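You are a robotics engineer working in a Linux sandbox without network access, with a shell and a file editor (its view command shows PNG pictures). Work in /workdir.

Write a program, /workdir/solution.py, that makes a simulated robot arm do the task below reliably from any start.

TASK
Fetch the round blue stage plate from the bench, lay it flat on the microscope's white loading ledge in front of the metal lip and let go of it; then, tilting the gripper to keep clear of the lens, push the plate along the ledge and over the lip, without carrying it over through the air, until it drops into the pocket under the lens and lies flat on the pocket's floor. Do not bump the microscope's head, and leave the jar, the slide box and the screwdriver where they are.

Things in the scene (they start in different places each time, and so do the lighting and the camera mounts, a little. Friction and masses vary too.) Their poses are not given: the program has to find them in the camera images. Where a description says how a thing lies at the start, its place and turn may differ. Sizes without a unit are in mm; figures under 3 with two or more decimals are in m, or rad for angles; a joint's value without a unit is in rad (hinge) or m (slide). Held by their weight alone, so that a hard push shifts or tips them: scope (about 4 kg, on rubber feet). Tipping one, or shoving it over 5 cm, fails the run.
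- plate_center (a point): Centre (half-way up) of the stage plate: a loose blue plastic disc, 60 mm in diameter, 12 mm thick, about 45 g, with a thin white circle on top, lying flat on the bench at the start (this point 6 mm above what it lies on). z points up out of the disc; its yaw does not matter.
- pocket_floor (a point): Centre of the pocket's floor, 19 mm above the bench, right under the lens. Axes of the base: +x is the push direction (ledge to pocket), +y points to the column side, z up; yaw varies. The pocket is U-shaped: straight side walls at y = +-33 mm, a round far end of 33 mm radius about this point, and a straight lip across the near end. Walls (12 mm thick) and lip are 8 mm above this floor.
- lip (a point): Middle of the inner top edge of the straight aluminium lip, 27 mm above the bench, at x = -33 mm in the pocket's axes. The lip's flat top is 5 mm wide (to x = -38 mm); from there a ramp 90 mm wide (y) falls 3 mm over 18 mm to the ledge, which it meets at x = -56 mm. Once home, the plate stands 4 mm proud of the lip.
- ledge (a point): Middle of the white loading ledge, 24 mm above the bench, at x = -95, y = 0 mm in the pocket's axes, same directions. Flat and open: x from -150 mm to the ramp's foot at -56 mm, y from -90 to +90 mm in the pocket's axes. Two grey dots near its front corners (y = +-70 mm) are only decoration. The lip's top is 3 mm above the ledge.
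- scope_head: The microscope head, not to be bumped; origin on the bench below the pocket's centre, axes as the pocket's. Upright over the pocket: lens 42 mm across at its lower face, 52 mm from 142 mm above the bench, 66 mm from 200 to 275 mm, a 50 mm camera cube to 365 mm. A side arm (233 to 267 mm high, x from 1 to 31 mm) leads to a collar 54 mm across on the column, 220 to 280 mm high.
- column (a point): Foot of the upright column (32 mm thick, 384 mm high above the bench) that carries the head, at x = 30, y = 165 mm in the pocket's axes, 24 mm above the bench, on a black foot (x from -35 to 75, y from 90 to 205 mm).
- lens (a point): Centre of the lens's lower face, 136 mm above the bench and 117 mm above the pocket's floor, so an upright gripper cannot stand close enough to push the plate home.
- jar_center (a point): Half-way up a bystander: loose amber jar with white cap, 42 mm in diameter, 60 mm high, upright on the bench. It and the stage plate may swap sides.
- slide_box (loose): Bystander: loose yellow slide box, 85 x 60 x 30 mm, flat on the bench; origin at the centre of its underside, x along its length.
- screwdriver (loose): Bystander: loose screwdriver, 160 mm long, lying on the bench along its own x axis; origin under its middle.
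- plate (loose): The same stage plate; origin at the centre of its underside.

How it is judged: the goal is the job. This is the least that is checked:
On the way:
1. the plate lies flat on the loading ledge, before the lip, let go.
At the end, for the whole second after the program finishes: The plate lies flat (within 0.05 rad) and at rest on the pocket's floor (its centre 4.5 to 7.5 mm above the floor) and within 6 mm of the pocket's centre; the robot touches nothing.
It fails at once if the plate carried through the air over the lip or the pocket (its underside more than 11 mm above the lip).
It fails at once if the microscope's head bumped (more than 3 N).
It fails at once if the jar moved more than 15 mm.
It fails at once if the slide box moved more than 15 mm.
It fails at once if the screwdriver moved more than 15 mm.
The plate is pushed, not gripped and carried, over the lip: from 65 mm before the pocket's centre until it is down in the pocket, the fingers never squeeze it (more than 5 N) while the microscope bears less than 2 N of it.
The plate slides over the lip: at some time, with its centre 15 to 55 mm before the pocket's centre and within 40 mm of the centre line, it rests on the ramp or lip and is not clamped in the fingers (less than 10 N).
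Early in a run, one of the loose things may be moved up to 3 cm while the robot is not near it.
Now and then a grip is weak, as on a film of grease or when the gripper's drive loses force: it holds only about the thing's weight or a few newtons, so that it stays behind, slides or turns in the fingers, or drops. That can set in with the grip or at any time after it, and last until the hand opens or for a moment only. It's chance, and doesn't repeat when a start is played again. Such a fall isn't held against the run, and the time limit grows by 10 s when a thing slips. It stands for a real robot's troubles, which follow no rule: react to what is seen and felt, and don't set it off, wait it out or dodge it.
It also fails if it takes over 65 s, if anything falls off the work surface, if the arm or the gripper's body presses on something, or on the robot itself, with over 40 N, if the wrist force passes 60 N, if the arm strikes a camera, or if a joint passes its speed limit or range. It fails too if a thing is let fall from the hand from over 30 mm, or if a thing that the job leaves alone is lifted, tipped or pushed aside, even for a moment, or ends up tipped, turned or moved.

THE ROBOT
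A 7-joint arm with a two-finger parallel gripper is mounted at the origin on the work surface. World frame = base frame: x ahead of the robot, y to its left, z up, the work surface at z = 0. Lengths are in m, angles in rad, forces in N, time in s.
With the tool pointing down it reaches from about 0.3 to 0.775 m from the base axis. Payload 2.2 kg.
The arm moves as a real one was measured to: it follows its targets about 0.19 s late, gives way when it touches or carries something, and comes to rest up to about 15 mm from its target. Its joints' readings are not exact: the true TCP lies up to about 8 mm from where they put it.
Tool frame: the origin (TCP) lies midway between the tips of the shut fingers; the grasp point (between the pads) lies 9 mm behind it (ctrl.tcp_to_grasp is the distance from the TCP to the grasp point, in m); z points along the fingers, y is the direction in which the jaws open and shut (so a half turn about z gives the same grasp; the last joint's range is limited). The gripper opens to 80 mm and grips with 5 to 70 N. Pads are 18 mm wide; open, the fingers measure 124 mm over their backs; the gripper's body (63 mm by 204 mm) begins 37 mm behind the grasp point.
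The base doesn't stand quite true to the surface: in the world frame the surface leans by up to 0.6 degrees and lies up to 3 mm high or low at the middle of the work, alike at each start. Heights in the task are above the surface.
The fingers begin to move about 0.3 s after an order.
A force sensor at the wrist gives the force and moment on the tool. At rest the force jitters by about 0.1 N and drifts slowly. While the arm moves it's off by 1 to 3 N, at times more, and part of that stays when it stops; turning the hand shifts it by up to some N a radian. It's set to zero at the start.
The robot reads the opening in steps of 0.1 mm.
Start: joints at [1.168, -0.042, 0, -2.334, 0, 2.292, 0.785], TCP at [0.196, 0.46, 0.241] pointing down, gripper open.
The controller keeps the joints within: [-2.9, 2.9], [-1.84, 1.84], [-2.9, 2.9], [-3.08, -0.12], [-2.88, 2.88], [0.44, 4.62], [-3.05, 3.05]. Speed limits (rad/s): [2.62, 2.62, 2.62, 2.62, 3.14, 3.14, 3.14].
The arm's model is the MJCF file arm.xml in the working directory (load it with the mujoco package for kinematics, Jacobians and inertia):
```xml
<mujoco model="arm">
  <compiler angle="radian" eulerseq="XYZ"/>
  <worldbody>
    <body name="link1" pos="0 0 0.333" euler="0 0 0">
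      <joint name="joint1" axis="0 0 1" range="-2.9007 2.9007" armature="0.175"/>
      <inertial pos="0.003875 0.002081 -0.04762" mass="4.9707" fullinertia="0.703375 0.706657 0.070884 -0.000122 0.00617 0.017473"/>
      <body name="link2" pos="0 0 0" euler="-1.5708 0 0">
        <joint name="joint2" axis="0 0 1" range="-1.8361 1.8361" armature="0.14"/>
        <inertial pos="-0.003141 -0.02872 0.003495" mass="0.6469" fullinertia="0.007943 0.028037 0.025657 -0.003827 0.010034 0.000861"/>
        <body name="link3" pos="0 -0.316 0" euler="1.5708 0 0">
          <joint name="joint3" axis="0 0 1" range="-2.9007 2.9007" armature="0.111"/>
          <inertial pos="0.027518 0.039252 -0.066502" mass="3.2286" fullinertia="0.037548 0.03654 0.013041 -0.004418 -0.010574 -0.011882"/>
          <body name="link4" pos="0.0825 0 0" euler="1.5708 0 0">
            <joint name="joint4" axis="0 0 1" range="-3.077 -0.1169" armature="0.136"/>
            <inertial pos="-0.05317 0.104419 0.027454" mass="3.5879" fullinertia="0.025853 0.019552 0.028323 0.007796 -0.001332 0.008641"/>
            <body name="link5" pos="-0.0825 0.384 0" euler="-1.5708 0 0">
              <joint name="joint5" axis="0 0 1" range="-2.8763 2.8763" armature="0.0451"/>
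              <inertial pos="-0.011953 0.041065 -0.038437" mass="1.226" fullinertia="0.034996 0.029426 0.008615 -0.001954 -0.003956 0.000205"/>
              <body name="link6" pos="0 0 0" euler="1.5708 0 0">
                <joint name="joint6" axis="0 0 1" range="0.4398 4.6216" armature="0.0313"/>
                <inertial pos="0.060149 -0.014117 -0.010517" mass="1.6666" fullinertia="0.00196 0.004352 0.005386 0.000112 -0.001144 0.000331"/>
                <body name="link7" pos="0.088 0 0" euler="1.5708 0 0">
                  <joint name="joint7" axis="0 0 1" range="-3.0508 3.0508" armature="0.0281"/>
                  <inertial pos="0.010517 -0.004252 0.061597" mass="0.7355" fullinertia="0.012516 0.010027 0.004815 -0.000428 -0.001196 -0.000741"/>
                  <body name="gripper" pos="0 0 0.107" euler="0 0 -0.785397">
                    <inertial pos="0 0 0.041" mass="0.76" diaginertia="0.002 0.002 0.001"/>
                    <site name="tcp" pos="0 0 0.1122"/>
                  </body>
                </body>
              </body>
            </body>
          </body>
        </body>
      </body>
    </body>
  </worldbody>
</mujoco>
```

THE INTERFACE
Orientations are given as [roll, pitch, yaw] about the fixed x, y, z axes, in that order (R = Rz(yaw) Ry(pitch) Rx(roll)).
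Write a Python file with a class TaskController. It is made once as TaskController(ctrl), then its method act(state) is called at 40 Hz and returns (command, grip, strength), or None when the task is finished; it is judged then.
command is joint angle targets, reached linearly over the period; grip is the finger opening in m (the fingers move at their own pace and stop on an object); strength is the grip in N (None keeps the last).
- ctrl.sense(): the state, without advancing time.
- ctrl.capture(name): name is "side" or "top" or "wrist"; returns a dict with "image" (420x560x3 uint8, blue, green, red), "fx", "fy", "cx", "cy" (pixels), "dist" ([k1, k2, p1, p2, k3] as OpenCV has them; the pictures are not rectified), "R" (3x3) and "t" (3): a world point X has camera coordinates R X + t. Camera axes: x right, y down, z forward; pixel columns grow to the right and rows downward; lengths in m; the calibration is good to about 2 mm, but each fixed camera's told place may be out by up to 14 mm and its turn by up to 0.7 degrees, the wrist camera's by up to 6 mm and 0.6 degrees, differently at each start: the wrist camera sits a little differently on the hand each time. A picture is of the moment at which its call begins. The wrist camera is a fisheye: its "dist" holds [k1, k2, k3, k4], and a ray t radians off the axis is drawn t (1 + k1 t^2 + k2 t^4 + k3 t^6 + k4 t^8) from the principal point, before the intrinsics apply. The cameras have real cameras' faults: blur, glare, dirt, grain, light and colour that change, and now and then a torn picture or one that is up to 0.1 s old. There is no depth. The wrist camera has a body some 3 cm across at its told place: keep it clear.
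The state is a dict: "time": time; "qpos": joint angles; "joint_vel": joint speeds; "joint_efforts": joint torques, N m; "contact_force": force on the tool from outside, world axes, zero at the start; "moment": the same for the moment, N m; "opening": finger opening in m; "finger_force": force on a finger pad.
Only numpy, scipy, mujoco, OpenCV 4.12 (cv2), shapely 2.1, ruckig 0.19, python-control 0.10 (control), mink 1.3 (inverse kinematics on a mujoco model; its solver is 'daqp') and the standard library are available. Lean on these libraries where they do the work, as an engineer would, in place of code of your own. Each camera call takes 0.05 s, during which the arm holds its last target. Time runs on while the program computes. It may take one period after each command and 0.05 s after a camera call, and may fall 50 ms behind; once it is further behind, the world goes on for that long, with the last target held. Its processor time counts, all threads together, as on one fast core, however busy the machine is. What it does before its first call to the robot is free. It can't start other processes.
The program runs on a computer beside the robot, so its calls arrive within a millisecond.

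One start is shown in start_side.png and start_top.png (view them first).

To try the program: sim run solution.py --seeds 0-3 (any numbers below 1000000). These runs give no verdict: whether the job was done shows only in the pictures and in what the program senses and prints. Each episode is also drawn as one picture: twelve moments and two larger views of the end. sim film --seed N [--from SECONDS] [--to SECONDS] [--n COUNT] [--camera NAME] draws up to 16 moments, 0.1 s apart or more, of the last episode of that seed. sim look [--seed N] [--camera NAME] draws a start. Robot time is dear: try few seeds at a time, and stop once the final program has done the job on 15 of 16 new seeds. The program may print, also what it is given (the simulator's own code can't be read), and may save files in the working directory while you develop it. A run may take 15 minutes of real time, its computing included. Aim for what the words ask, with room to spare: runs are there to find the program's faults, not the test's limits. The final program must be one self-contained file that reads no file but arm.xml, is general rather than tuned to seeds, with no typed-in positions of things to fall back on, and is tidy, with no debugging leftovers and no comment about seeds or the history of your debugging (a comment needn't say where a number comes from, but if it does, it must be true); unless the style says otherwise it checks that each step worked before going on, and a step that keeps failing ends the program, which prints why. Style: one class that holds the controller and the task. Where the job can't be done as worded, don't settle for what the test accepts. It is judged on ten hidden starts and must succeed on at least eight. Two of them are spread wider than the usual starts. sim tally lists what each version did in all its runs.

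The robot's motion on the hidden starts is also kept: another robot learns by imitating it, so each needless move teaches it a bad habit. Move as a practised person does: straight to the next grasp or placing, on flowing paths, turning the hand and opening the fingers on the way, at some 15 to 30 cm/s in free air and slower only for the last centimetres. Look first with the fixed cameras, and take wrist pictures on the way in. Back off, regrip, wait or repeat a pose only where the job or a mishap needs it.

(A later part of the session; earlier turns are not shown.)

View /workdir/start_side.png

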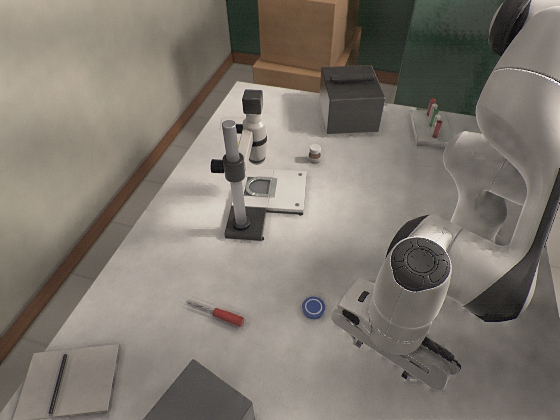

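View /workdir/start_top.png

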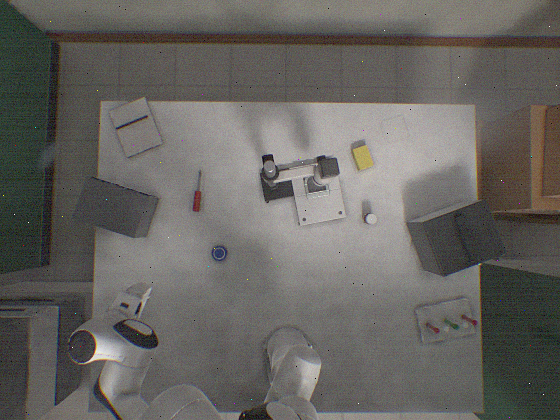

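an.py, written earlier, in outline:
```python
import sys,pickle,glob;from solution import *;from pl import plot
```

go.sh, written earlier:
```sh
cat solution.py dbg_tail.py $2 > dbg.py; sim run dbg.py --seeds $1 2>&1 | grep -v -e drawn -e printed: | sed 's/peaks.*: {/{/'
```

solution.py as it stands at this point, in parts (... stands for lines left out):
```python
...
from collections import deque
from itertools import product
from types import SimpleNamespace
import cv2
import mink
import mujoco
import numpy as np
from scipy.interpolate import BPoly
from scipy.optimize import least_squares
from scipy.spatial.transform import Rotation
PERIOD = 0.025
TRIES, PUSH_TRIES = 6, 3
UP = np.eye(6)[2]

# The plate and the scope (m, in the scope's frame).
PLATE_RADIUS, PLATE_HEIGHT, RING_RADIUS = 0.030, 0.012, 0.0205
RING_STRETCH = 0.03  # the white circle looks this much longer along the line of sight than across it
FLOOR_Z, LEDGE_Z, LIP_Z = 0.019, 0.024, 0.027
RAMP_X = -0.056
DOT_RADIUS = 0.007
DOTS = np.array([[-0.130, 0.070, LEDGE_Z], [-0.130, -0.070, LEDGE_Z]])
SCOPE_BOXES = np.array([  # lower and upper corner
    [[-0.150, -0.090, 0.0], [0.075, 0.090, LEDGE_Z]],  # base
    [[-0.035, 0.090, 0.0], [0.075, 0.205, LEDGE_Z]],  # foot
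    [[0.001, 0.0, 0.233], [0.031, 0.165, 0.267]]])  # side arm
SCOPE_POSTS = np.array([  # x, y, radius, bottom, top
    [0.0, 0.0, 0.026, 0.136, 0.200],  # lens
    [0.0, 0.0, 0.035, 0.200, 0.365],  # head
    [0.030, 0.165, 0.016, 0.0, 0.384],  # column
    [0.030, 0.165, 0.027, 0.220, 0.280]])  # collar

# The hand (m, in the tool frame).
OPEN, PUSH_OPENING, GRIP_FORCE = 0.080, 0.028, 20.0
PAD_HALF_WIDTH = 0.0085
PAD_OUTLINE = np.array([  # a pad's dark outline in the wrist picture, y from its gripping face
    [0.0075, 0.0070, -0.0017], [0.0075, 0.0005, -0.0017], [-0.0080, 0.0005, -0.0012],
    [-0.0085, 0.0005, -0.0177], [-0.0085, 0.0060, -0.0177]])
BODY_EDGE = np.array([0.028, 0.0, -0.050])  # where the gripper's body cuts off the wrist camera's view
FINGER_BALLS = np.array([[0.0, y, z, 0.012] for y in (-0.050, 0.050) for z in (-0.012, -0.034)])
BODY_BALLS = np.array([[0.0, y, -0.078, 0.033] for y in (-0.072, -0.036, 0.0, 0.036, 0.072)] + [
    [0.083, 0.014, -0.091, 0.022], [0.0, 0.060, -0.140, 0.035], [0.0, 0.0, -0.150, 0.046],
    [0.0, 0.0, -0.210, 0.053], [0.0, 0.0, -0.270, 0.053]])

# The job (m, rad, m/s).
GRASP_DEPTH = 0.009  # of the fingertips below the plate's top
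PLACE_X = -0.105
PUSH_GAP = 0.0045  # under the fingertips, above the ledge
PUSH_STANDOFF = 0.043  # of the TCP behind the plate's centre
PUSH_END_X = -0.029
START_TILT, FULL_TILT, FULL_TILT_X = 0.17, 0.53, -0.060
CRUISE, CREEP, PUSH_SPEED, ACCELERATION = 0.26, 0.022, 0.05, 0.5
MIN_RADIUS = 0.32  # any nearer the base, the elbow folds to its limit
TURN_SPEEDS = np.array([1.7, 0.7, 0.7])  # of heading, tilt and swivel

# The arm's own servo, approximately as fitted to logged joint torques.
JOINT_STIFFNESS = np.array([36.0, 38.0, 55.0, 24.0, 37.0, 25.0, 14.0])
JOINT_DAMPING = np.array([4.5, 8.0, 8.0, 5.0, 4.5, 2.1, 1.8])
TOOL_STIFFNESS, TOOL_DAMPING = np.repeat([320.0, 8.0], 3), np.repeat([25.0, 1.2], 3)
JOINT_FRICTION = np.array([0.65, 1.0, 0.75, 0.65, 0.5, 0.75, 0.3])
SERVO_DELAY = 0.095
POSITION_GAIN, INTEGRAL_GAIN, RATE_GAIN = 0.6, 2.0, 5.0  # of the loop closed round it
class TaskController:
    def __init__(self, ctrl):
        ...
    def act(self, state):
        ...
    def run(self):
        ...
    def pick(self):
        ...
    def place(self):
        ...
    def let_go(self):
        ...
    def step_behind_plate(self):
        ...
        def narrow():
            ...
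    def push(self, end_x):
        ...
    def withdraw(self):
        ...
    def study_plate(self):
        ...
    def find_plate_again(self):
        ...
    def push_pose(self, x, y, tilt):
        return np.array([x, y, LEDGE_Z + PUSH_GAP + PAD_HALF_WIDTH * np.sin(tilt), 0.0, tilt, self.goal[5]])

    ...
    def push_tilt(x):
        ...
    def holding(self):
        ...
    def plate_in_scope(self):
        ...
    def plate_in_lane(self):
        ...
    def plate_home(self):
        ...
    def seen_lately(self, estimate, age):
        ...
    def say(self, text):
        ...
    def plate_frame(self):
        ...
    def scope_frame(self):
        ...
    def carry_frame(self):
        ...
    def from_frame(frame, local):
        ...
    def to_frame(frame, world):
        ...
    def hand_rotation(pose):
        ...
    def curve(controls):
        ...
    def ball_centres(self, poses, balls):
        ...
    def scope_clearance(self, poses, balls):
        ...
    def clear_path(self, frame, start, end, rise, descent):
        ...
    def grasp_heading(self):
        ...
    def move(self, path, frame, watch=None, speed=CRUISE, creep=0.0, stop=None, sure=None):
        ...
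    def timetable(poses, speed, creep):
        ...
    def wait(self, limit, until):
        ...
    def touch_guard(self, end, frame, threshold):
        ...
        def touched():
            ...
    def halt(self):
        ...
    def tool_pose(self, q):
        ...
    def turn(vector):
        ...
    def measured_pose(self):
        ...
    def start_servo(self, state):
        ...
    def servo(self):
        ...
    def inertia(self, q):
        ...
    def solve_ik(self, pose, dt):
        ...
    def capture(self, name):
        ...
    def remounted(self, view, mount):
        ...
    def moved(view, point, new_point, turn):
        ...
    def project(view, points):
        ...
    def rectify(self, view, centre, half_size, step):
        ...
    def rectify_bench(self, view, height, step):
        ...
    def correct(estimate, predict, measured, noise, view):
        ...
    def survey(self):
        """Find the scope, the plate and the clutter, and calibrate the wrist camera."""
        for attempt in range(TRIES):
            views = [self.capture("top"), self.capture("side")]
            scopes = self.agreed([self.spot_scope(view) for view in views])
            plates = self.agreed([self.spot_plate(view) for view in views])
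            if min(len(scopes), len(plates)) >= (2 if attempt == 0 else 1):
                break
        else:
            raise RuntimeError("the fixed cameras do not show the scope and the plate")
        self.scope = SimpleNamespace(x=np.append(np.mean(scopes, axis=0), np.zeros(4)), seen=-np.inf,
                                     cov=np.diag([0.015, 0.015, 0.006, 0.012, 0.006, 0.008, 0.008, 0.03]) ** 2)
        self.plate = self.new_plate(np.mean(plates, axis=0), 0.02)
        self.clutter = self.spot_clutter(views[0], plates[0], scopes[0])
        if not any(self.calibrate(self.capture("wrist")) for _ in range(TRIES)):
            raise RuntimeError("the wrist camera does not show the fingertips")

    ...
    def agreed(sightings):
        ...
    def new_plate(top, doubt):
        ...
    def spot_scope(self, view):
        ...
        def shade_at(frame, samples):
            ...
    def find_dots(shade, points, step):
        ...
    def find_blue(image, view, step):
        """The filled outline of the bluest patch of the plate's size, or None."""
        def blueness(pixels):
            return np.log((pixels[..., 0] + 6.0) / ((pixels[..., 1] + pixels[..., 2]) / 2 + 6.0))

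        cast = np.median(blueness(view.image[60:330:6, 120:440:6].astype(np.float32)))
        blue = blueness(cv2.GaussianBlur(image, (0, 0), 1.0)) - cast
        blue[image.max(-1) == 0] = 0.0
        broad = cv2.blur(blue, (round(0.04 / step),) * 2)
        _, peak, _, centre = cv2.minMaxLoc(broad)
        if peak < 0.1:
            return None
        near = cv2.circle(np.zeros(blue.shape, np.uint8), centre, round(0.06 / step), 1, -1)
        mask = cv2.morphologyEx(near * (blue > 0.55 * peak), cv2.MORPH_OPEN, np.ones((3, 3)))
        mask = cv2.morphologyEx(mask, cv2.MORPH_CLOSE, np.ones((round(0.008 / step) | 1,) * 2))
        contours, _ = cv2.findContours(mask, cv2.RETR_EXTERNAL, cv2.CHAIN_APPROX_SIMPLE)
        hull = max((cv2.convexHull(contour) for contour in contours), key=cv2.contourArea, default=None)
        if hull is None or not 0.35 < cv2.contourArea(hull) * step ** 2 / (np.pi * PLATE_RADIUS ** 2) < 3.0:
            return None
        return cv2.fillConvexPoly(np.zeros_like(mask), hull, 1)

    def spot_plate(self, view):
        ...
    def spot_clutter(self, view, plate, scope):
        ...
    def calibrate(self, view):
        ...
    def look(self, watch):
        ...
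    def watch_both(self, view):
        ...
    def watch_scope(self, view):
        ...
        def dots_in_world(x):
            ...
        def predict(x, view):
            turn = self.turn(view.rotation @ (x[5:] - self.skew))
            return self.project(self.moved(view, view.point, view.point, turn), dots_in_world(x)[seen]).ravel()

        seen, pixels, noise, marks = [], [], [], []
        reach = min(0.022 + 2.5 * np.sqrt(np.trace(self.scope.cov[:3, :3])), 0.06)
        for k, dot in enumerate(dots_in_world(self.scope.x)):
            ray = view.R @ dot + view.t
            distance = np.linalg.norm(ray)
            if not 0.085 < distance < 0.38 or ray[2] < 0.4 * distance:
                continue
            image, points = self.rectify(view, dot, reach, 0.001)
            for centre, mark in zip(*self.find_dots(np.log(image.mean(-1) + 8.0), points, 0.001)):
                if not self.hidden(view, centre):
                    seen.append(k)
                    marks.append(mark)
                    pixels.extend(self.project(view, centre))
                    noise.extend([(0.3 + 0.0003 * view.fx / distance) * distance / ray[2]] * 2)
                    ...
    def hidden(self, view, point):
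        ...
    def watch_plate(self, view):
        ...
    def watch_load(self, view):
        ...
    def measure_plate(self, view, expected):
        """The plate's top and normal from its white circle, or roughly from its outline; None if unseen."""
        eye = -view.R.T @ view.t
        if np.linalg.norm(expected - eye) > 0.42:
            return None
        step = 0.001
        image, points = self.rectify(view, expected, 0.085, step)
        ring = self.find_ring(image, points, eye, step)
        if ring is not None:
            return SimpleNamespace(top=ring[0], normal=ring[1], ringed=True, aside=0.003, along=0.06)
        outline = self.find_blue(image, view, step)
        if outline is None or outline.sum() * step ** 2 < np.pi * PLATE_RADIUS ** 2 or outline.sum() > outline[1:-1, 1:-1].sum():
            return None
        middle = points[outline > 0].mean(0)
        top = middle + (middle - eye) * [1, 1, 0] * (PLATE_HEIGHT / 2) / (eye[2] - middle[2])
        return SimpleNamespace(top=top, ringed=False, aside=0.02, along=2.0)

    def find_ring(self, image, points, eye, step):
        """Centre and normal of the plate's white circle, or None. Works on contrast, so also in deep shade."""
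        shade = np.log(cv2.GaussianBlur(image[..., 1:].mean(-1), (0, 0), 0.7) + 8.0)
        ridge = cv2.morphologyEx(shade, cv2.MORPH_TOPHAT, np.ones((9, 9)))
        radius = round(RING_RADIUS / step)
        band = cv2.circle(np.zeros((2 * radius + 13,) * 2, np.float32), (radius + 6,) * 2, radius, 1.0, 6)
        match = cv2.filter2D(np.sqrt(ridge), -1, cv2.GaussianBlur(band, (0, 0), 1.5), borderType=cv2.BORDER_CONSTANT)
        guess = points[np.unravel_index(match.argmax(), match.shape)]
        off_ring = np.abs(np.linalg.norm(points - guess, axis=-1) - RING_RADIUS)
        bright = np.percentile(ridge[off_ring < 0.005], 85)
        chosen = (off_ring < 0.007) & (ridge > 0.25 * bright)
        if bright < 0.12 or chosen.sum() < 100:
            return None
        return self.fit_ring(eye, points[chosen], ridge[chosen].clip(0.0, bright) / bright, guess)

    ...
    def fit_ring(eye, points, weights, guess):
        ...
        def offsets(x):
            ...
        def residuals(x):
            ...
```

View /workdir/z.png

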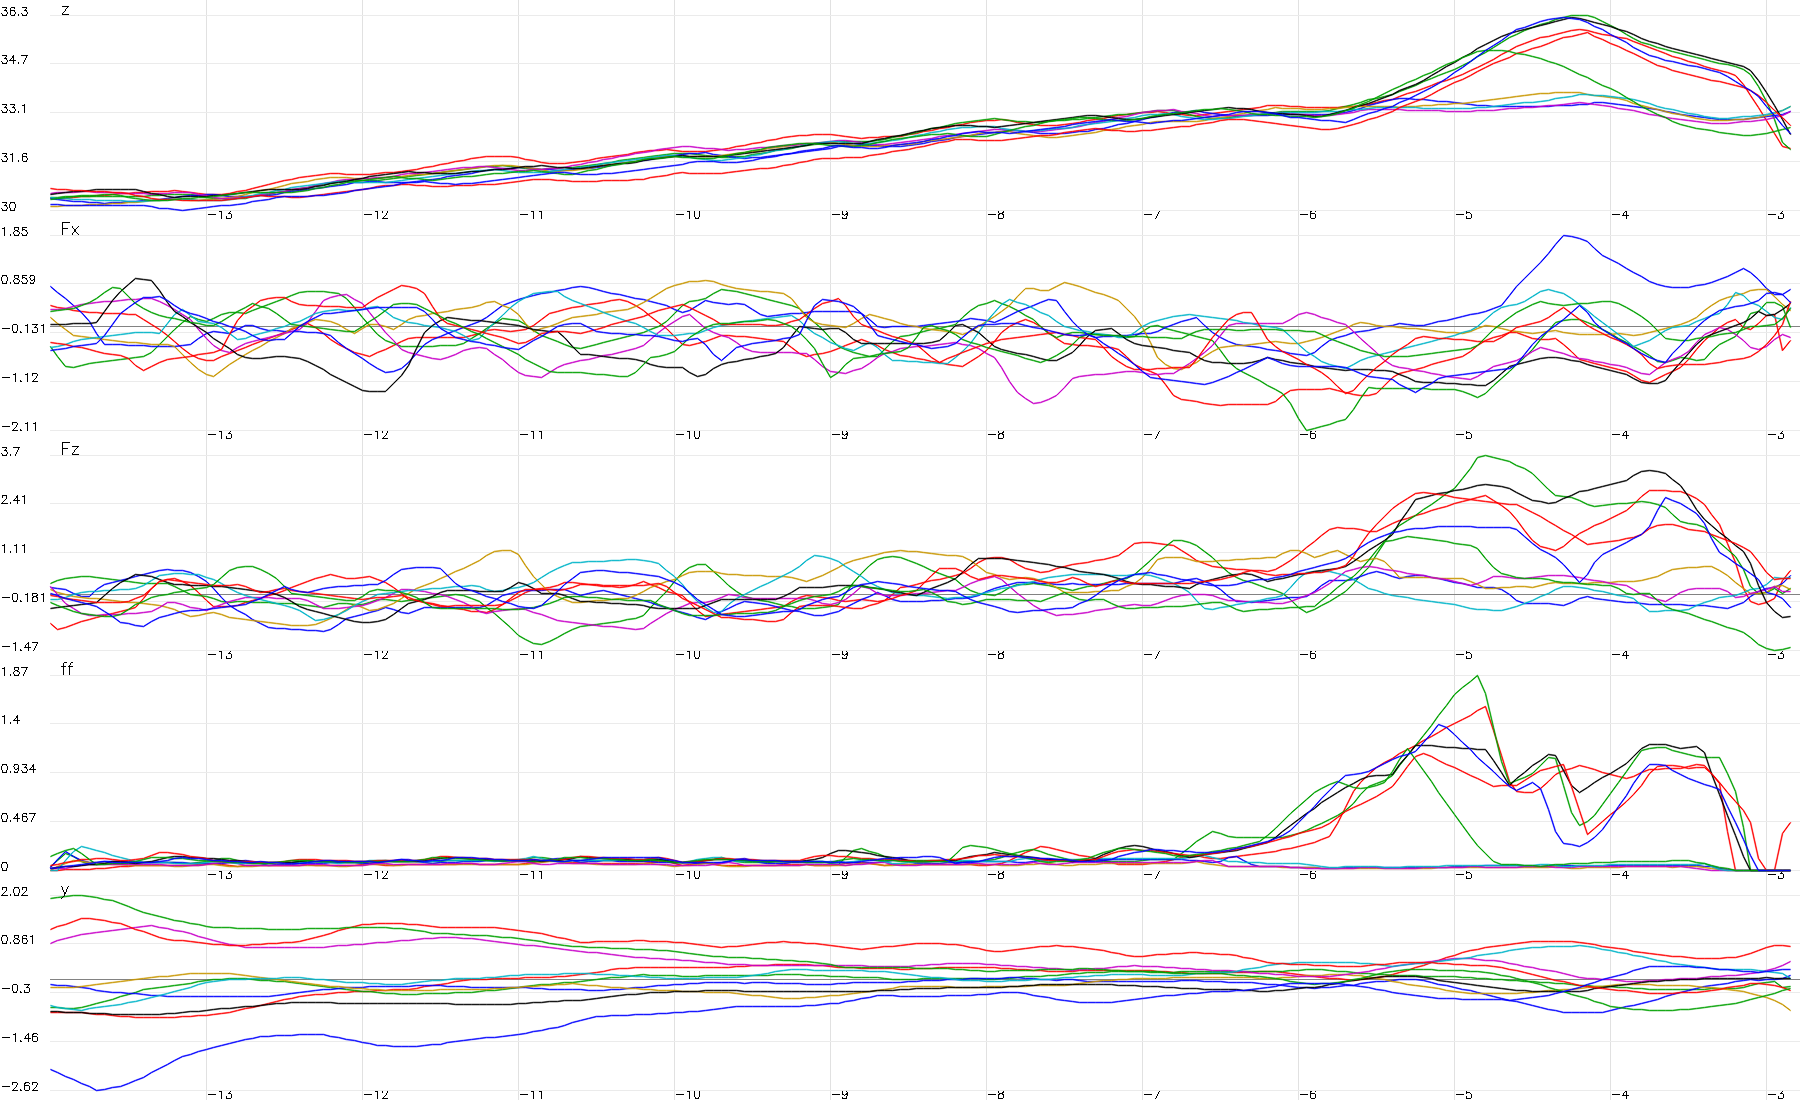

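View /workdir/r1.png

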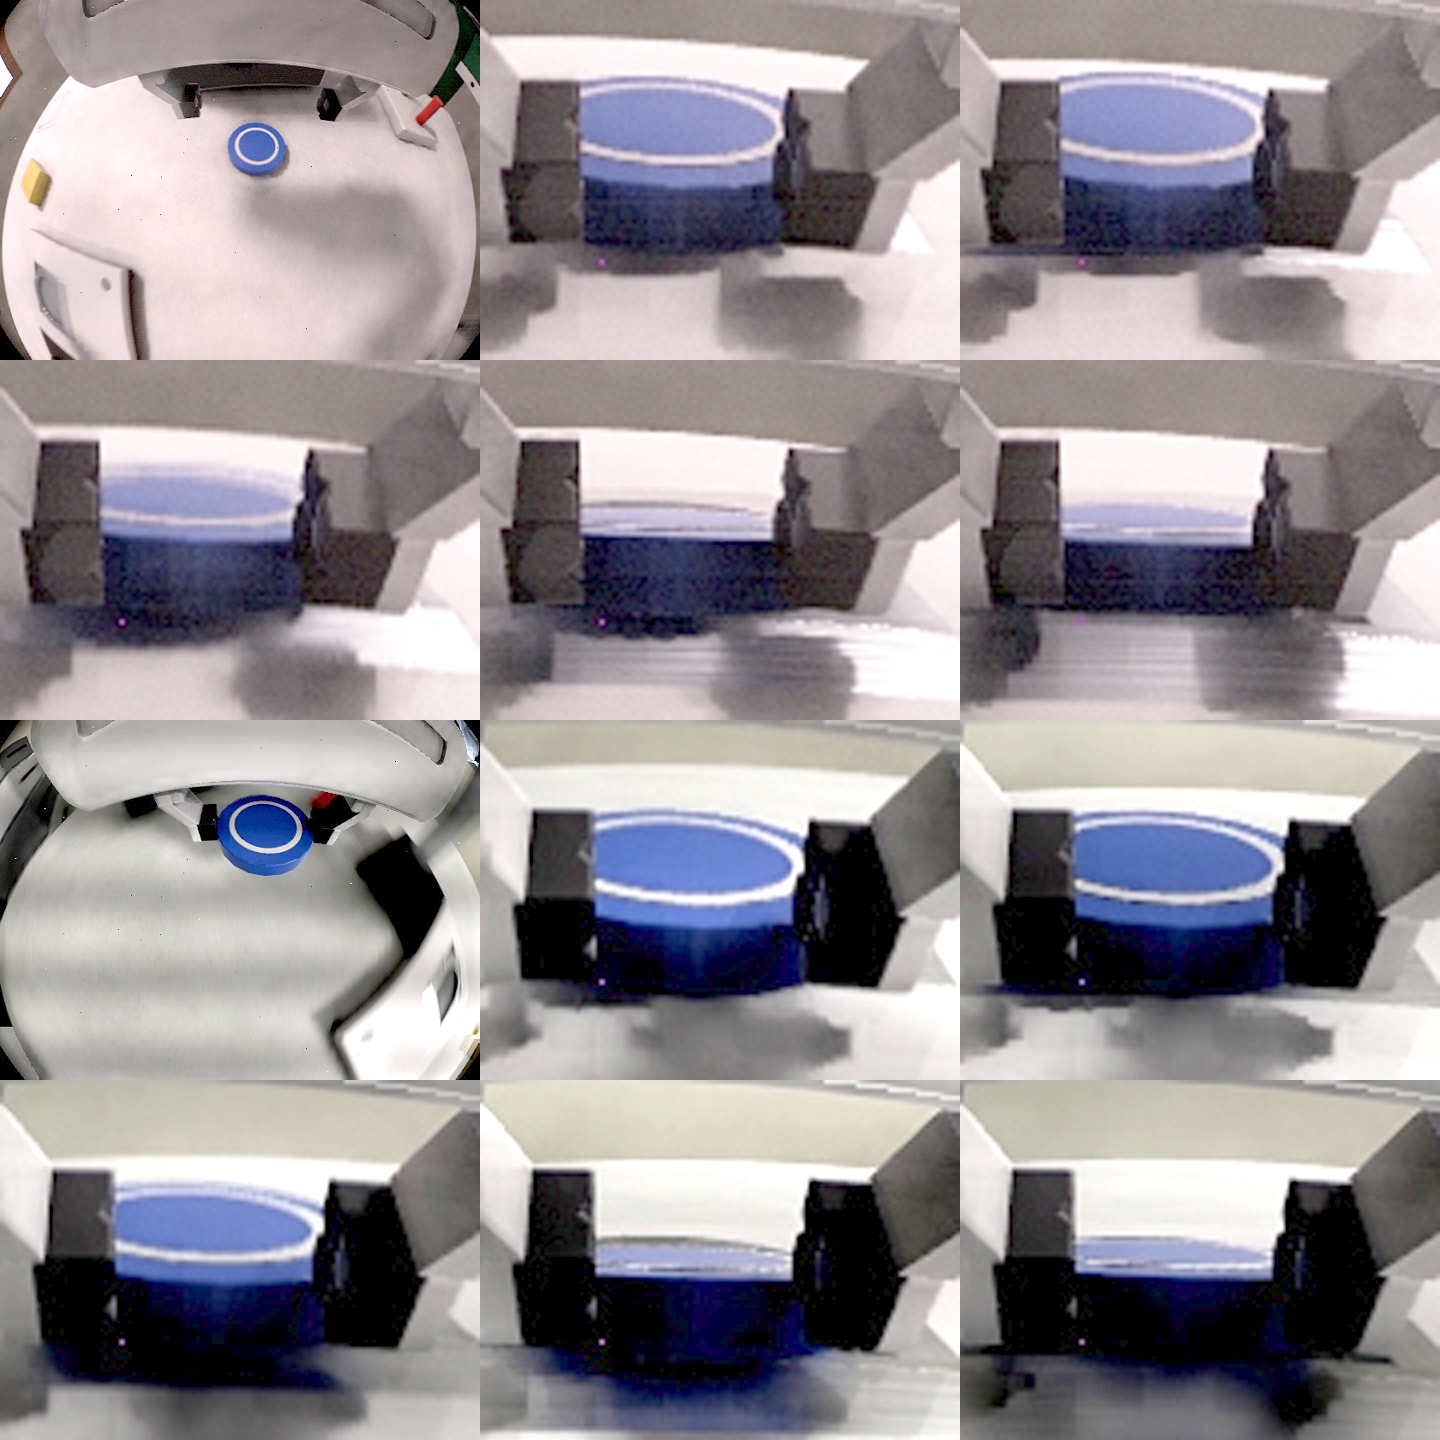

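```bash
cd /workdir; python - <<'E'
s=open('solution.py').read()
def rep(a,b,n=1):
    global s
    assert s.count(a)>=1,a
    s=s.replace(a,b)
rep("PUSH_GAP = 0.0045  # under the fingertips, above the ledge\n","PUSH_GAP_X, PUSH_GAP = (-0.070, -0.038), (0.0025, 0.0048)  # fingertips over the ledge, rising for the lip\n")
rep("RAMP_X = -0.056\n","")
rep("        return np.array([x, y, LEDGE_Z + PUSH_GAP + PAD","        gap = np.interp(x, PUSH_GAP_X, PUSH_GAP)\n        return np.array([x, y, LEDGE_Z + gap + PAD")
rep("0.17, 0.53, -0.060","0.17, 0.54, -0.035")
rep("""            if not 0.085 < distance < 0.38 or ray[2] < 0.4 * distance:
""","""            off_axis = np.arccos(ray[2] / distance)
            if not 0.085 < distance < 0.38 or off_axis > 1.0:
""")
rep("[(0.3 + 0.0003 * view.fx / distance) * distance / ray[2]] * 2)","[0.3 + 0.0003 * view.fx / distance + 5.0 * off_axis ** 4] * 2)")
rep("np.mean(scopes, axis=0), np.zeros(4)), seen","np.mean(scopes, axis=0), [0.0, *USUAL_SKEW]), seen")
rep("0.006, 0.008, 0.008, 0.03])","0.006, 0.006, 0.006, 0.010])")
rep("PAD_HALF_WIDTH =","USUAL_SKEW = (0.002, 0.007, -0.027)  # the hand's turn from its joint readings, as the wrist camera measures it\nPAD_HALF_WIDTH =")
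open('solution.py','w').write(s)
E
mkinj(){ cat > inj_$1.py <<E

_B2=TaskController
class TaskController(_B2):
    _t=None
    def act(s,st):
        r=super().act(st)
        if r is None: return r
        if s._t is None and s.held is not None:
            x,y,z=s.to_frame(s.scope_frame(),s.pose[:3])
            if $2: s._t=st['time'];print('inject',round(s._t,2))
        if s._t is not None and st['time']<s._t+.2: return r[0],.068,r[2]
        return r
E
}
mkinj a "True"; mkinj b "z>.04"; mkinj c "abs(y)<.17"; mkinj d "abs(y)<.09"
sh go.sh 16 inj_a.py; sh go.sh 17 inj_b.py; sh go.sh 18-19 inj_c.py; sh go.sh 20 inj_d.py
```

```text
seed 16: ran (17.12 s, 0.29 s of it while the program computed)
  {'wrist_N': 5.18, 'joint_speed': 0.59}
    inject 4.02
      4.4 s  The plate slipped from the fingers.
     15.7 s  The plate lies in the pocket.
    data/run_1799215860297.pkl [(0.34, 3.47, False), (4.02, 4.42, True), (4.42, 5.24, False), (5.42, 7.14, False), (7.69, 10.37, True), (10.74, 11.64, False), (11.74, 14.39, False), (14.39, 15.59, False)]
    final [ 1.1  0.1 32.7] [-17.4  -0.5] skew [  0.    5.2   9.6 -29. ] scope [574.8 104.1   1.1 -96.3]
1 run
seed 17: ran (19.52 s, 0.29 s of it while the program computed)
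  {'wrist_N': 4.45, 'joint_speed': 0.34}
    inject 6.69
      7.1 s  The plate slipped from the fingers.
     18.1 s  The plate lies in the pocket.
    data/run_1799215903912.pkl [(0.34, 5.64, False), (6.19, 7.12, True), (7.12, 7.69, False), (7.87, 9.69, False), (10.24, 12.77, True), (13.14, 14.04, False), (14.14, 16.79, False), (16.79, 17.99, False)]
    final [ 1.   0.3 31.8] [-14.6   0.9] skew [ -2.    2.1   9.6 -34.7] scope [ 697.7 -111.9    1.1  -81.6]
1 run
seed 18: ran (51.18 s, 0.53 s of it while the program computed)
  {'wrist_N': 4.43, 'joint_speed': 0.62}
    inject 7.43
      7.8 s  The plate slipped from the fingers.
     11.7 s  The fingers did not get round the plate.
     19.9 s  The fingers closed on nothing.
     28.1 s  The fingers closed on nothing.
     36.4 s  The fingers closed on nothing.
     44.6 s  The fingers closed on nothing.
    Giving up: the plate is not in the pocket after 6 tries
    data/run_1799215999188.pkl [(0.36, 5.46, False), (6.01, 7.83, True), (7.83, 8.48, False), (8.66, 11.66, False), (11.66, 12.63, False), (13.98, 15.21, False), (16.56, 18.86, False), (19.86, 20.91, False), (22.26, 23.48, False), (24.83, 27.13, False), (28.13, 29.18, False), (30.53, 31.76, False), (33.11, 35.41, False), (36.41, 37.46, False), (38.81, 40.03, False), (41.38, 43.58, False), (44.58, 45.63, False), (46.98, 48.21, False)]
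    final [-121.  -120.2   10.3] [0. 0.] skew [  1.5   6.1  -4.5 -30.9] scope [ 626.    43.9    1.7 -256.8]
seed 19: ran (20.26 s, 0.33 s of it while the program computed)
  {'wrist_N': 6.44, 'joint_speed': 0.7}
    inject 6.68
      7.1 s  The plate slipped from the fingers.
     18.8 s  The plate lies in the pocket.
    data/run_1799215940790.pkl [(0.36, 5.03, False), (5.58, 7.08, True), (7.08, 7.68, False), (7.86, 10.53, False), (11.08, 13.33, True), (13.71, 14.61, False), (14.78, 17.51, False), (17.51, 18.71, False)]
    final [ 2.1  0.1 32.2] [-16.4  -3.6] skew [  3.8   4.1   4.4 -29.9] scope [ 542.5  112.8    1.5 -271.2]
2 run
seed 20: ran (18.72 s, 0.32 s of it while the program computed)
  {'wrist_N': 6.28, 'joint_speed': 0.43}
    inject 6.88
      7.3 s  The plate slipped from the fingers.
     17.3 s  The plate lies in the pocket.
    data/run_1799216027452.pkl [(0.36, 5.33, False), (5.88, 7.31, True), (7.31, 8.06, False), (8.23, 9.96, False), (10.51, 11.96, True), (12.33, 13.23, False), (13.31, 15.98, False), (15.98, 17.18, False)]
    final [ 1.4 -0.  32.3] [-20.2   1.1] skew [  0.6  -1.1  11.6 -26.3] scope [554.5 -38.1  -0.4   6.3]
1 run
```

```bash
cd /workdir; ls -t pics/*_18.png | head -1 | xargs -I{} cp {} r1.png; python an.py data/run_1799215999188.pkl 7.3 20 | cut -c1-190 | head -50
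```

View /workdir/m_w.png

```text
7.51 0.027 load tcp [-107.8 -185.4   67.2] S 0 [ 625.    43.8   -1.5 -252.     0.4    2.7    8.1  -28.1] P 0 [-107.8 -185.4   76.3] [5.9 1.1] 1 [ 0.1  0.  -9.2]
7.78 0.040 load tcp [-107.  -115.6   63.7] S 1 [ 624.9   42.9   -0.1 -252.6    0.7    2.8    7.9  -27.2] P 0 [-106.9 -115.6   72.8] [3.1 2.2] 1 [-0.   0.  -9.1]
8.58 0.049 both tcp [-106.   -59.3   78.7] S 1 [ 624.8   43.     1.1 -254.7    1.5    3.3    8.4  -28.5] P 1 [-105.2 -147.4   10.9] [0. 0.] 0 
8.66 0.038 both tcp [-105.9  -59.3   78.5] S 1 [ 624.8   42.9    1.3 -255.1    1.6    3.3    8.5  -28.7] P 1 [-105.3 -147.2   10.9] [0. 0.] 0 
8.83 0.042 both tcp [-106.   -59.3   78.3] S 1 [ 624.7   42.9    1.5 -255.2    1.6    3.3    8.5  -28.8] P 1 [-105.1 -147.2   10.8] [0. 0.] 0 
9.01 0.034 both tcp [-110.4  -62.9   77. ] S 1 [ 624.8   42.9    1.6 -255.2    1.6    3.3    8.5  -28.9] P 1 [-105.  -147.    10.7] [0. 0.] 0 
9.18 0.037 both tcp [-120.7  -71.7   74.6] S 1 [ 624.8   43.     1.6 -255.3    1.7    3.4    8.3  -28.8] P 1 [-104.8 -146.8   10.7] [0. 0.] 0 
9.36 0.035 both tcp [-130.5  -85.6   71. ] S 1 [ 625.    43.5    1.4 -255.6    1.8    3.4    7.7  -28.8] P 0 None 
9.53 0.033 both tcp [-133.1 -102.    65.1] S 1 [ 625.    43.9    1.1 -256.     1.9    2.9    7.2  -29.2] P 0 None 
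9.71 0.029 both tcp [-129.8 -116.    58.4] S 0 [ 625.1   43.8    1.2 -255.9    1.9    3.     7.1  -29.3] P 0 None 
9.88 0.023 both tcp [-121.3 -128.9   51.6] S 0 [ 625.3   43.7    1.1 -255.8    2.     3.1    7.   -29.4] P 0 None 
10.06 0.028 both tcp [-113.3 -139.6   42.2] S 0 [ 625.4   43.6    0.9 -255.7    2.1    3.3    6.8  -29.4] P 0 None 
10.23 0.023 both tcp [-107.7 -145.6   29.4] S 0 [ 625.5   43.5    0.8 -255.7    2.1    3.4    6.8  -29.4] P 0 None 
10.41 0.022 both tcp [-106.  -147.1   22.6] S 0 [ 625.4   43.5    1.  -255.7    2.1    3.4    6.6  -29.3] P 0 None 
10.58 0.021 both tcp [-105.9 -147.6   22.7] S 0 [ 625.4   43.5    0.9 -255.7    2.1    3.4    6.5  -29.2] P 0 None 
10.76 0.025 both tcp [-105.8 -147.9   22.7] S 0 [ 625.4   43.4    0.9 -255.7    2.1    3.5    6.4  -29.2] P 0 None 
10.93 0.023 both tcp [-105.9 -147.4   22.7] S 0 [ 625.4   43.4    0.9 -255.8    2.1    3.5    6.3  -29.2] P 0 None 
11.11 0.024 both tcp [-105.9 -147.4   22.7] S 0 [ 625.4   43.4    0.9 -255.8    2.1    3.5    6.3  -29.2] P 0 None 
11.28 0.023 both tcp [-105.9 -147.3   22.7] S 0 [ 625.4   43.4    0.9 -255.8    2.1    3.5    6.3  -29.2] P 0 None 
11.46 0.030 both tcp [-105.9 -147.1   22.7] S 0 [ 625.4   43.4    0.9 -255.8    2.1    3.5    6.3  -29.2] P 0 None 
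11.63 0.022 both tcp [-105.9 -147.2   22.7] S 0 [ 625.4   43.4    0.9 -255.7    2.1    3.5    6.3  -29.2] P 0 None 
12.73 0.023 both tcp [-106.1 -147.4   79.9] S 0 [ 625.7   43.8    0.9 -255.7    2.     3.9    4.6  -29.2] P 0 None 
12.81 0.022 both tcp [-106.2 -147.5   79.9] S 0 [ 625.8   43.8    0.8 -255.7    2.     3.9    4.4  -29.2] P 0 None 
12.88 0.021 both tcp [-106.2 -147.5   79.9] S 0 [ 625.8   43.8    0.8 -255.7    2.     3.9    4.4  -29.2] P 0 None 
12.96 0.021 both tcp [-106.2 -147.5   79.9] S 0 [ 625.8   43.8    0.8 -255.7    2.     3.9    4.4  -29.2] P 0 None 
13.03 0.023 both tcp [-106.2 -147.5   79.9] S 0 [ 625.8   43.9    0.8 -255.7    2.     3.9    4.4  -29.2] P 0 None 
13.11 0.021 both tcp [-106.2 -147.5   79.9] S 0 [ 625.8   43.9    0.8 -255.7    2.     3.9    4.4  -29.2] P 0 None 
13.18 0.021 both tcp [-106.2 -147.5   79.9] S 0 [ 625.8   43.9    0.8 -255.7    2.     3.9    4.3  -29.2] P 0 None 
13.26 0.021 both tcp [-106.2 -147.5   79.9] S 0 [ 625.8   43.9    0.8 -255.7    2.     3.9    4.3  -29.2] P 0 None 
13.43 0.026 both tcp [-106.2 -147.5   79.9] S 0 [ 625.8   43.9    0.8 -255.7    2.     3.9    4.3  -29.2] P 0 None 
13.51 0.024 both tcp [-106.2 -147.5   79.9] S 0 [ 625.8   43.9    0.8 -255.7    2.     3.9    4.3  -29.2] P 0 None 
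13.58 0.023 both tcp [-106.2 -147.5   79.9] S 0 [ 625.8   43.9    0.8 -255.7    2.     3.9    4.3  -29.2] P 0 None 
13.66 0.024 both tcp [-106.2 -147.5   79.9] S 0 [ 625.8   43.9    0.8 -255.7    2.     3.9    4.3  -29.2] P 0 None 
13.73 0.019 both tcp [-106.2 -147.5   79.9] S 0 [ 625.8   43.9    0.8 -255.7    2.     3.9    4.3  -29.2] P 0 None 
13.81 0.021 both tcp [-106.2 -147.5   79.9] S 0 [ 625.8   43.9    0.8 -255.7    2.     3.9    4.3  -29.2] P 0 None 
13.88 0.024 both tcp [-106.3 -147.5   79.8] S 0 [ 625.8   43.9    0.8 -255.7    2.     3.9    4.3  -29.2] P 0 None 
13.96 0.023 both tcp [-106.3 -147.5   79.8] S 0 [ 625.8   43.9    0.8 -255.7    2.     3.9    4.3  -29.2] P 0 None 
15.31 0.034 both tcp [-107.6 -148.5  179.2] S 1 [ 626.3   44.4    1.  -255.8    1.8    4.5    1.1  -29.3] P 0 None 
15.38 0.033 both tcp [-107.6 -148.6  179. ] S 1 [ 626.4   44.4    1.2 -255.8    1.9    4.3    0.7  -29.5] P 0 None 
15.46 0.034 both tcp [-107.7 -148.6  178.9] S 1 [ 626.4   44.4    1.4 -255.9    1.9    4.1    0.5  -29.6] P 0 None 
15.53 0.033 both tcp [-107.7 -148.7  178.8] S 1 [ 626.4   44.4    1.5 -255.9    1.9    3.9    0.4  -29.7] P 0 None 
15.61 0.032 both tcp [-107.6 -149.   178.7] S 1 [ 626.4   44.4    1.6 -256.     1.8    3.8    0.3  -29.8] P 0 None 
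15.68 0.031 both tcp [-107.6 -149.1  178.6] S 1 [ 626.4   44.3    1.7 -256.     1.8    3.7    0.3  -29.9] P 0 None 
15.76 0.034 both tcp [-107.7 -149.   178.5] S 1 [ 626.5   44.3    1.7 -256.     1.8    3.6    0.2  -30. ] P 0 None 
15.83 0.032 both tcp [-107.7 -149.   178.5] S 1 [ 626.5   44.3    1.7 -256.     1.8    3.6    0.2  -30.1] P 0 None 
16.01 0.034 both tcp [-107.7 -148.9  178.5] S 1 [ 626.5   44.3    1.8 -256.1    1.8    3.5    0.1  -30.1] P 0 None 
16.08 0.031 both tcp [-107.7 -148.9  178.4] S 1 [ 626.5   44.3    1.8 -256.1    1.8    3.4    0.1  -30.2] P 0 None 
16.16 0.033 both tcp [-107.7 -148.9  178.4] S 1 [ 626.5   44.3    1.9 -256.1    1.8    3.4    0.   -30.3] P 0 None 
16.23 0.030 both tcp [-107.7 -148.8  178.4] S 1 [ 626.5   44.3    1.9 -256.1    1.8    3.3    0.   -30.3] P 0 None 
16.31 0.028 both tcp [-107.6 -148.7  178.5] S 1 [ 626.5   44.3    1.9 -256.2    1.8    3.3   -0.   -30.3] P 0 None
```

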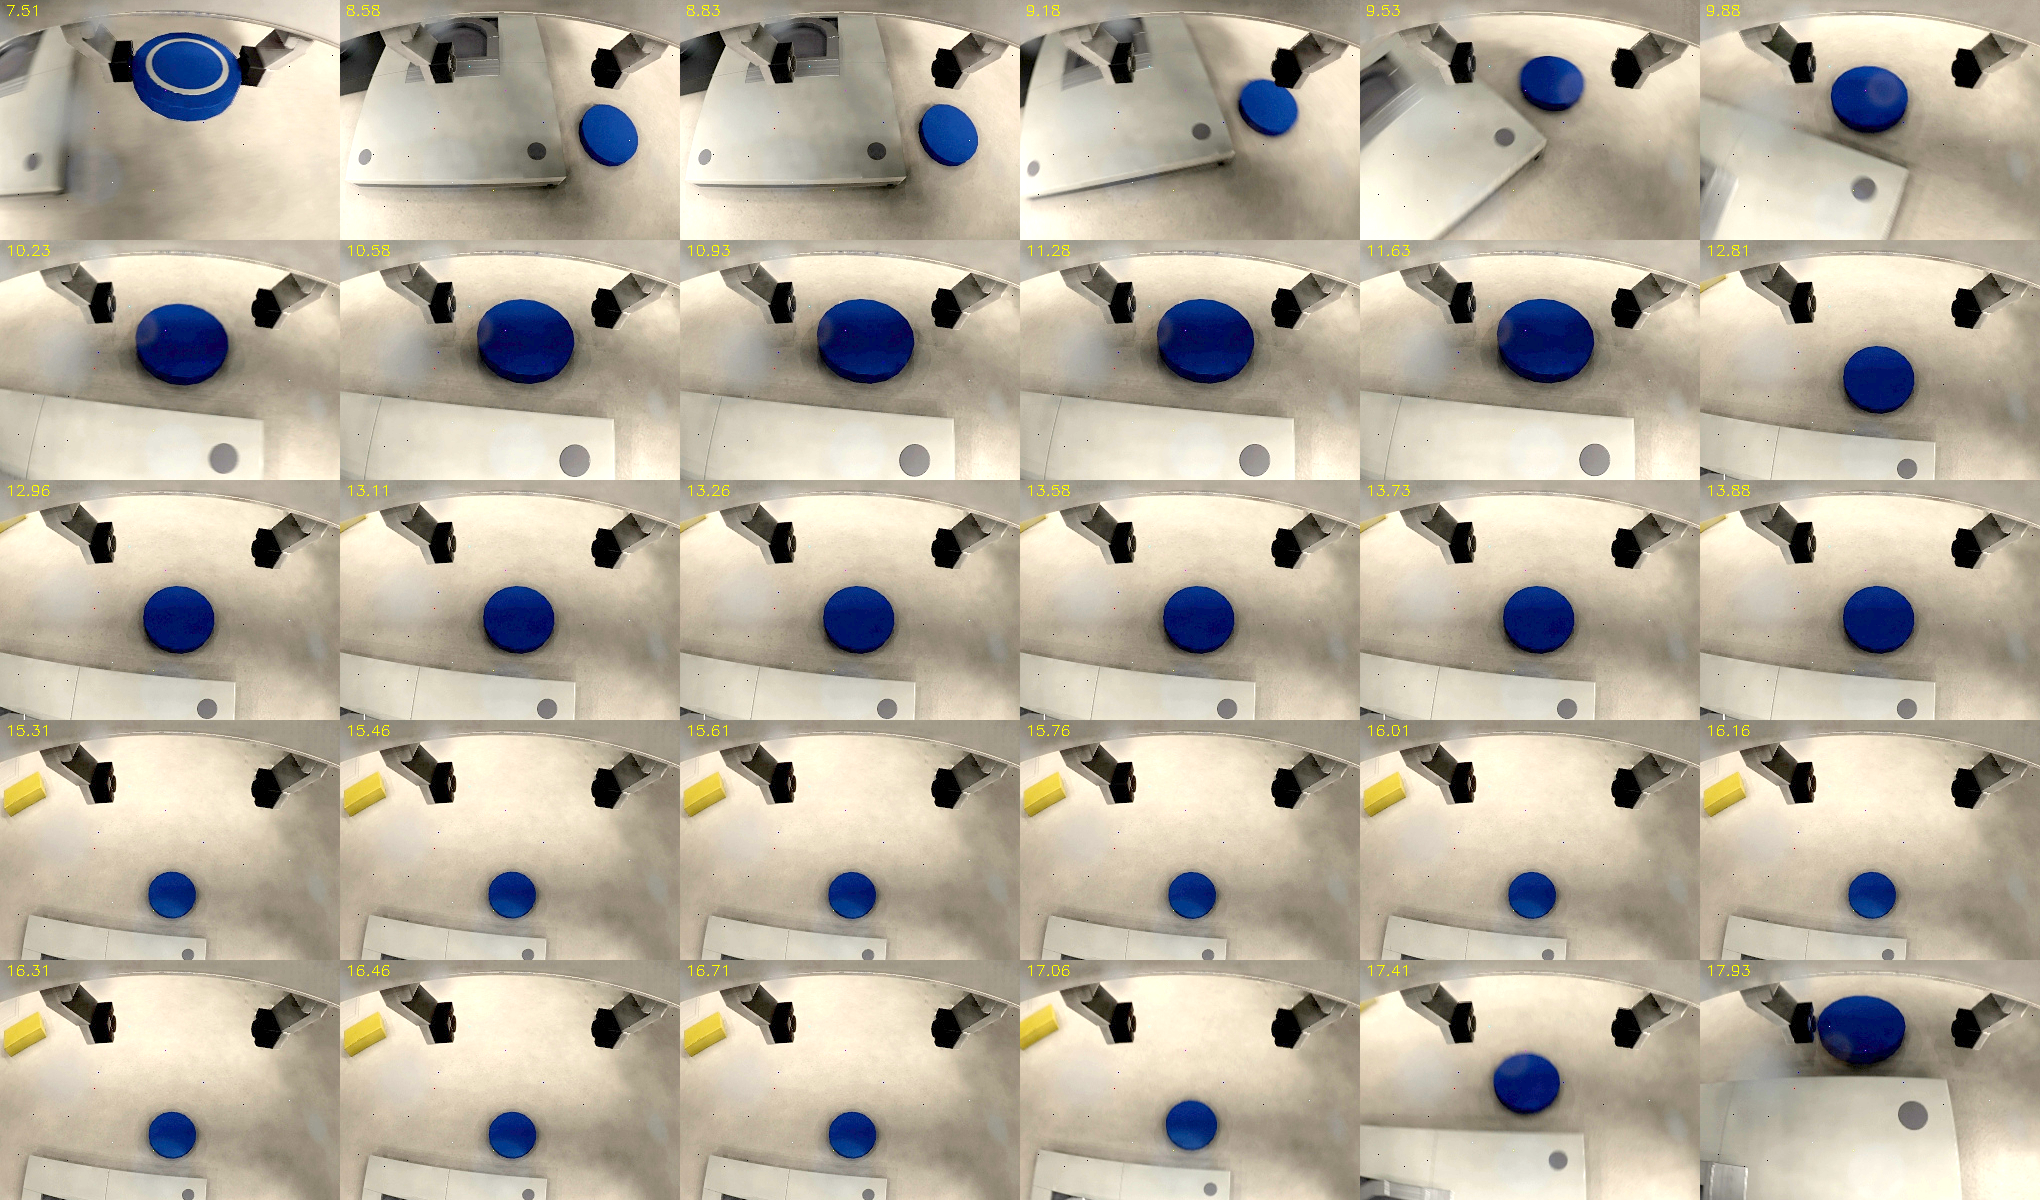

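```bash
cd /workdir; python - <<'E'
s=open('solution.py').read()
def rep(a,b,n=1):
    global s
    assert s.count(a)>=1,a
    s=s.replace(a,b)
a=s.index("        if outline is None or outline.sum()");b=s.index("    def find_ring")
s=s[:a]+'''        top = None if outline is None else self.fit_outline(eye, points[outline > cv2.erode(outline, np.ones((3, 3)))])
        return None if top is None else SimpleNamespace(top=top, ringed=False, aside=0.01, along=0.2)

    @staticmethod
    def fit_outline(eye, points):
        """The top of the level disc of the plate's size that the rays through points graze, or None."""
        slopes = (points - eye)[:, :2] / (eye[2] - points[:, 2:])

        def residuals(top):
            entries = eye[:2] + slopes * (eye[2] - top[2]) - top[:2]
            depths = (-np.sum(entries * slopes, axis=1) / np.sum(slopes ** 2, axis=1)).clip(0.0, PLATE_HEIGHT)
            return np.linalg.norm(entries + slopes * depths[:, None], axis=1) - PLATE_RADIUS

        fit = least_squares(residuals, points.mean(0), loss="soft_l1", f_scale=0.0005, x_scale=0.01, max_nfev=20, ftol=1e-3)
        return fit.x if np.mean(np.abs(fit.fun) < 0.0015) > 0.75 else None

'''+s[b:]
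rep("from its white circle, or roughly from its outline; None if unseen","from its white circle, else its top from its outline; None if unseen")
rep("(blue > 0.55 * peak)","(blue > 0.25 * peak + 0.03)")
open('solution.py','w').write(s)
E
cat > ro.py <<'E'
from an import *
ring=c.find_ring
for f in sys.argv[1:]:
    D=load(f);E=[];n=0
    for i in D['ims']:
        if 'w' not in i or not i['sight'] or not i['sight']['ringed']:continue
        v=SimpleNamespace(**i['view']);c.find_ring=lambda *a:None;e=i['sight']['top'];s=c.measure_plate(v,e);n+=1
        if s:E.append((s.top-e)*1e3)
    print(f,len(E),n,np.median(E,0),np.percentile(np.abs(E),90,axis=0),np.abs(E).max(0))
c.find_ring=ring
D=load('data/run_1799215999188.pkl')
for i in D['ims']:
    if 'w' in i and 8.5<i['t']<10.7:
        s=c.measure_plate(SimpleNamespace(**i['view']),i['plate']);print(s and c.to_frame(i['scope'][:4],s.top)*1e3,end=' ')
E
python ro.py data/run_17992156*.pkl data/run_17992158*.pkl data/run_1799215311707.pkl data/run_17992155[35]*.pkl; python off.py | cut -c16-100 | awk '{print}' | head -24 | cut -c38-
```

```text
data/run_1799215693463.pkl 24 25 [ 2.6 -0.6 -3.4] [3.1 2.  5.2] [3.7 2.7 7.1]
data/run_1799215694530.pkl 23 25 [ 0.4  0.2 -0.4] [2.1 0.9 3.1] [4.9 1.3 3.2]
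data/run_1799215695349.pkl 15 20 [-0.  -0.7 -2.7] [1.9 3.  3.3] [3.1 3.5 3.4]
data/run_1799215697218.pkl 17 24 [ 0.2 -0.8 -1.6] [1.4 2.2 2.4] [2.5 5.4 3.5]
data/run_1799215860297.pkl 30 32 [ 0.3  0.3 -0.6] [1.1 0.9 1.5] [2.4 3.1 5.8]
data/run_1799215311707.pkl 9 11 [ 0.4 -1.9 -2.4] [1.9 2.6 4.3] [1.9 3.5 5. ]
data/run_1799215536673.pkl 15 23 [-1.2  0.2  0.4] [4.  1.9 5.2] [12.3  6.8 17.6]
data/run_1799215537070.pkl 11 23 [ 0.2 -0.5 -1.4] [1.2 1.5 2.5] [1.5 2.8 2.8]
data/run_1799215537923.pkl 20 22 [ 1.  -0.3 -1.3] [1.7 1.2 2.4] [2.8 2.7 4.2]
data/run_1799215539359.pkl 16 18 [ 1.2 -1.1 -2.6] [2.2 2.9 4.2] [2.3 6.7 6.5]
data/run_1799215551911.pkl 17 21 [ 0.4 -0.1 -0.4] [0.9 0.6 1.3] [1.5 2.6 2.8]
data/run_1799215555473.pkl 15 20 [ 0.1 -0.9 -1. ] [0.7 1.9 1.6] [1.  2.8 2.6]
[-104.2 -148.7    7. ] [-104.1 -148.7    6.8] [-104.1 -148.7    6.7] [-103.6 -148.7    6.2] [-102.7 -149.1    5.6] [-101.7 -150.     4.1] [-102.7 -149.8    4.5] [-103.9 -149.3    4.5] [-105.8 -148.6    5.6] [-106.8 -147.7    6.4] [-107.4 -148.     6.4] [-107.5 -148.2    6.3] [-107.6 -148.1    6.4]    7.  -27. ] [479.5 301.2  12. ] [-3.9  1.9  2.
   2.     7.   -27. ] [407.1 480.3  12. ] [ 2.1 
   2.     7.   -27. ] [532.5 335.9  12. ] [ 0.5 
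   2.     7.   -27. ] [446. 326.  12.] [ 0.2 -3.
   7.  -27. ] [466.4 277.4  12. ] [ 0.2 -0.3  0.
   2.     7.   -27. ] [ 501.2 -389.    12. ] [ 1
   2.     7.   -27. ] [438.5 419.7  12. ] [-1.7 
   7.  -27. ] [ 407.6 -370.4   12. ] [-2.2  0.8 
   7.  -27. ] [ 508.8 -402.7   12. ] [ 1.9  0.6 
   7.  -27. ] [ 529.8 -242.2   12. ] [2.2 0.  1.
   2.     7.   -27. ] [ 447.3 -342.2   12. ] [ 1
   2.     7.   -27. ] [492.3 447.   12. ] [-0.6 
   2.     7.   -27. ] [382.1 316.   12. ] [-3.6 
   2.     7.   -27. ] [343.9 388.1  12. ] [ 2.6 
   2.     7.   -27. ] [ 524.9 -377.9   12. ] [-5
   7.  -27. ] [376.7 398.6  12. ] [-1.3  3.   0.
   2.     7.   -27. ] [ 361.3 -392.    12. ] [ 1
   2.     7.   -27. ] [ 397.6 -401.1   12. ] [-1
   2.     7.   -27. ] [ 443.9 -179.7   12. ] [-3
   2.     7.   -27. ] [ 410.7 -322.2   12. ] [ 0
   7.  -27. ] [ 404.3 -271.7   12. ] [ 0.2 -0.2 
   2.     7.   -27. ] [ 457.3 -196.8   12. ] [-0
   2.     7.   -27. ] [ 424.2 -186.9   12. ] [ 0
   2.     7.   -27. ] [519.9 253.6  12. ] [ 0.2
```

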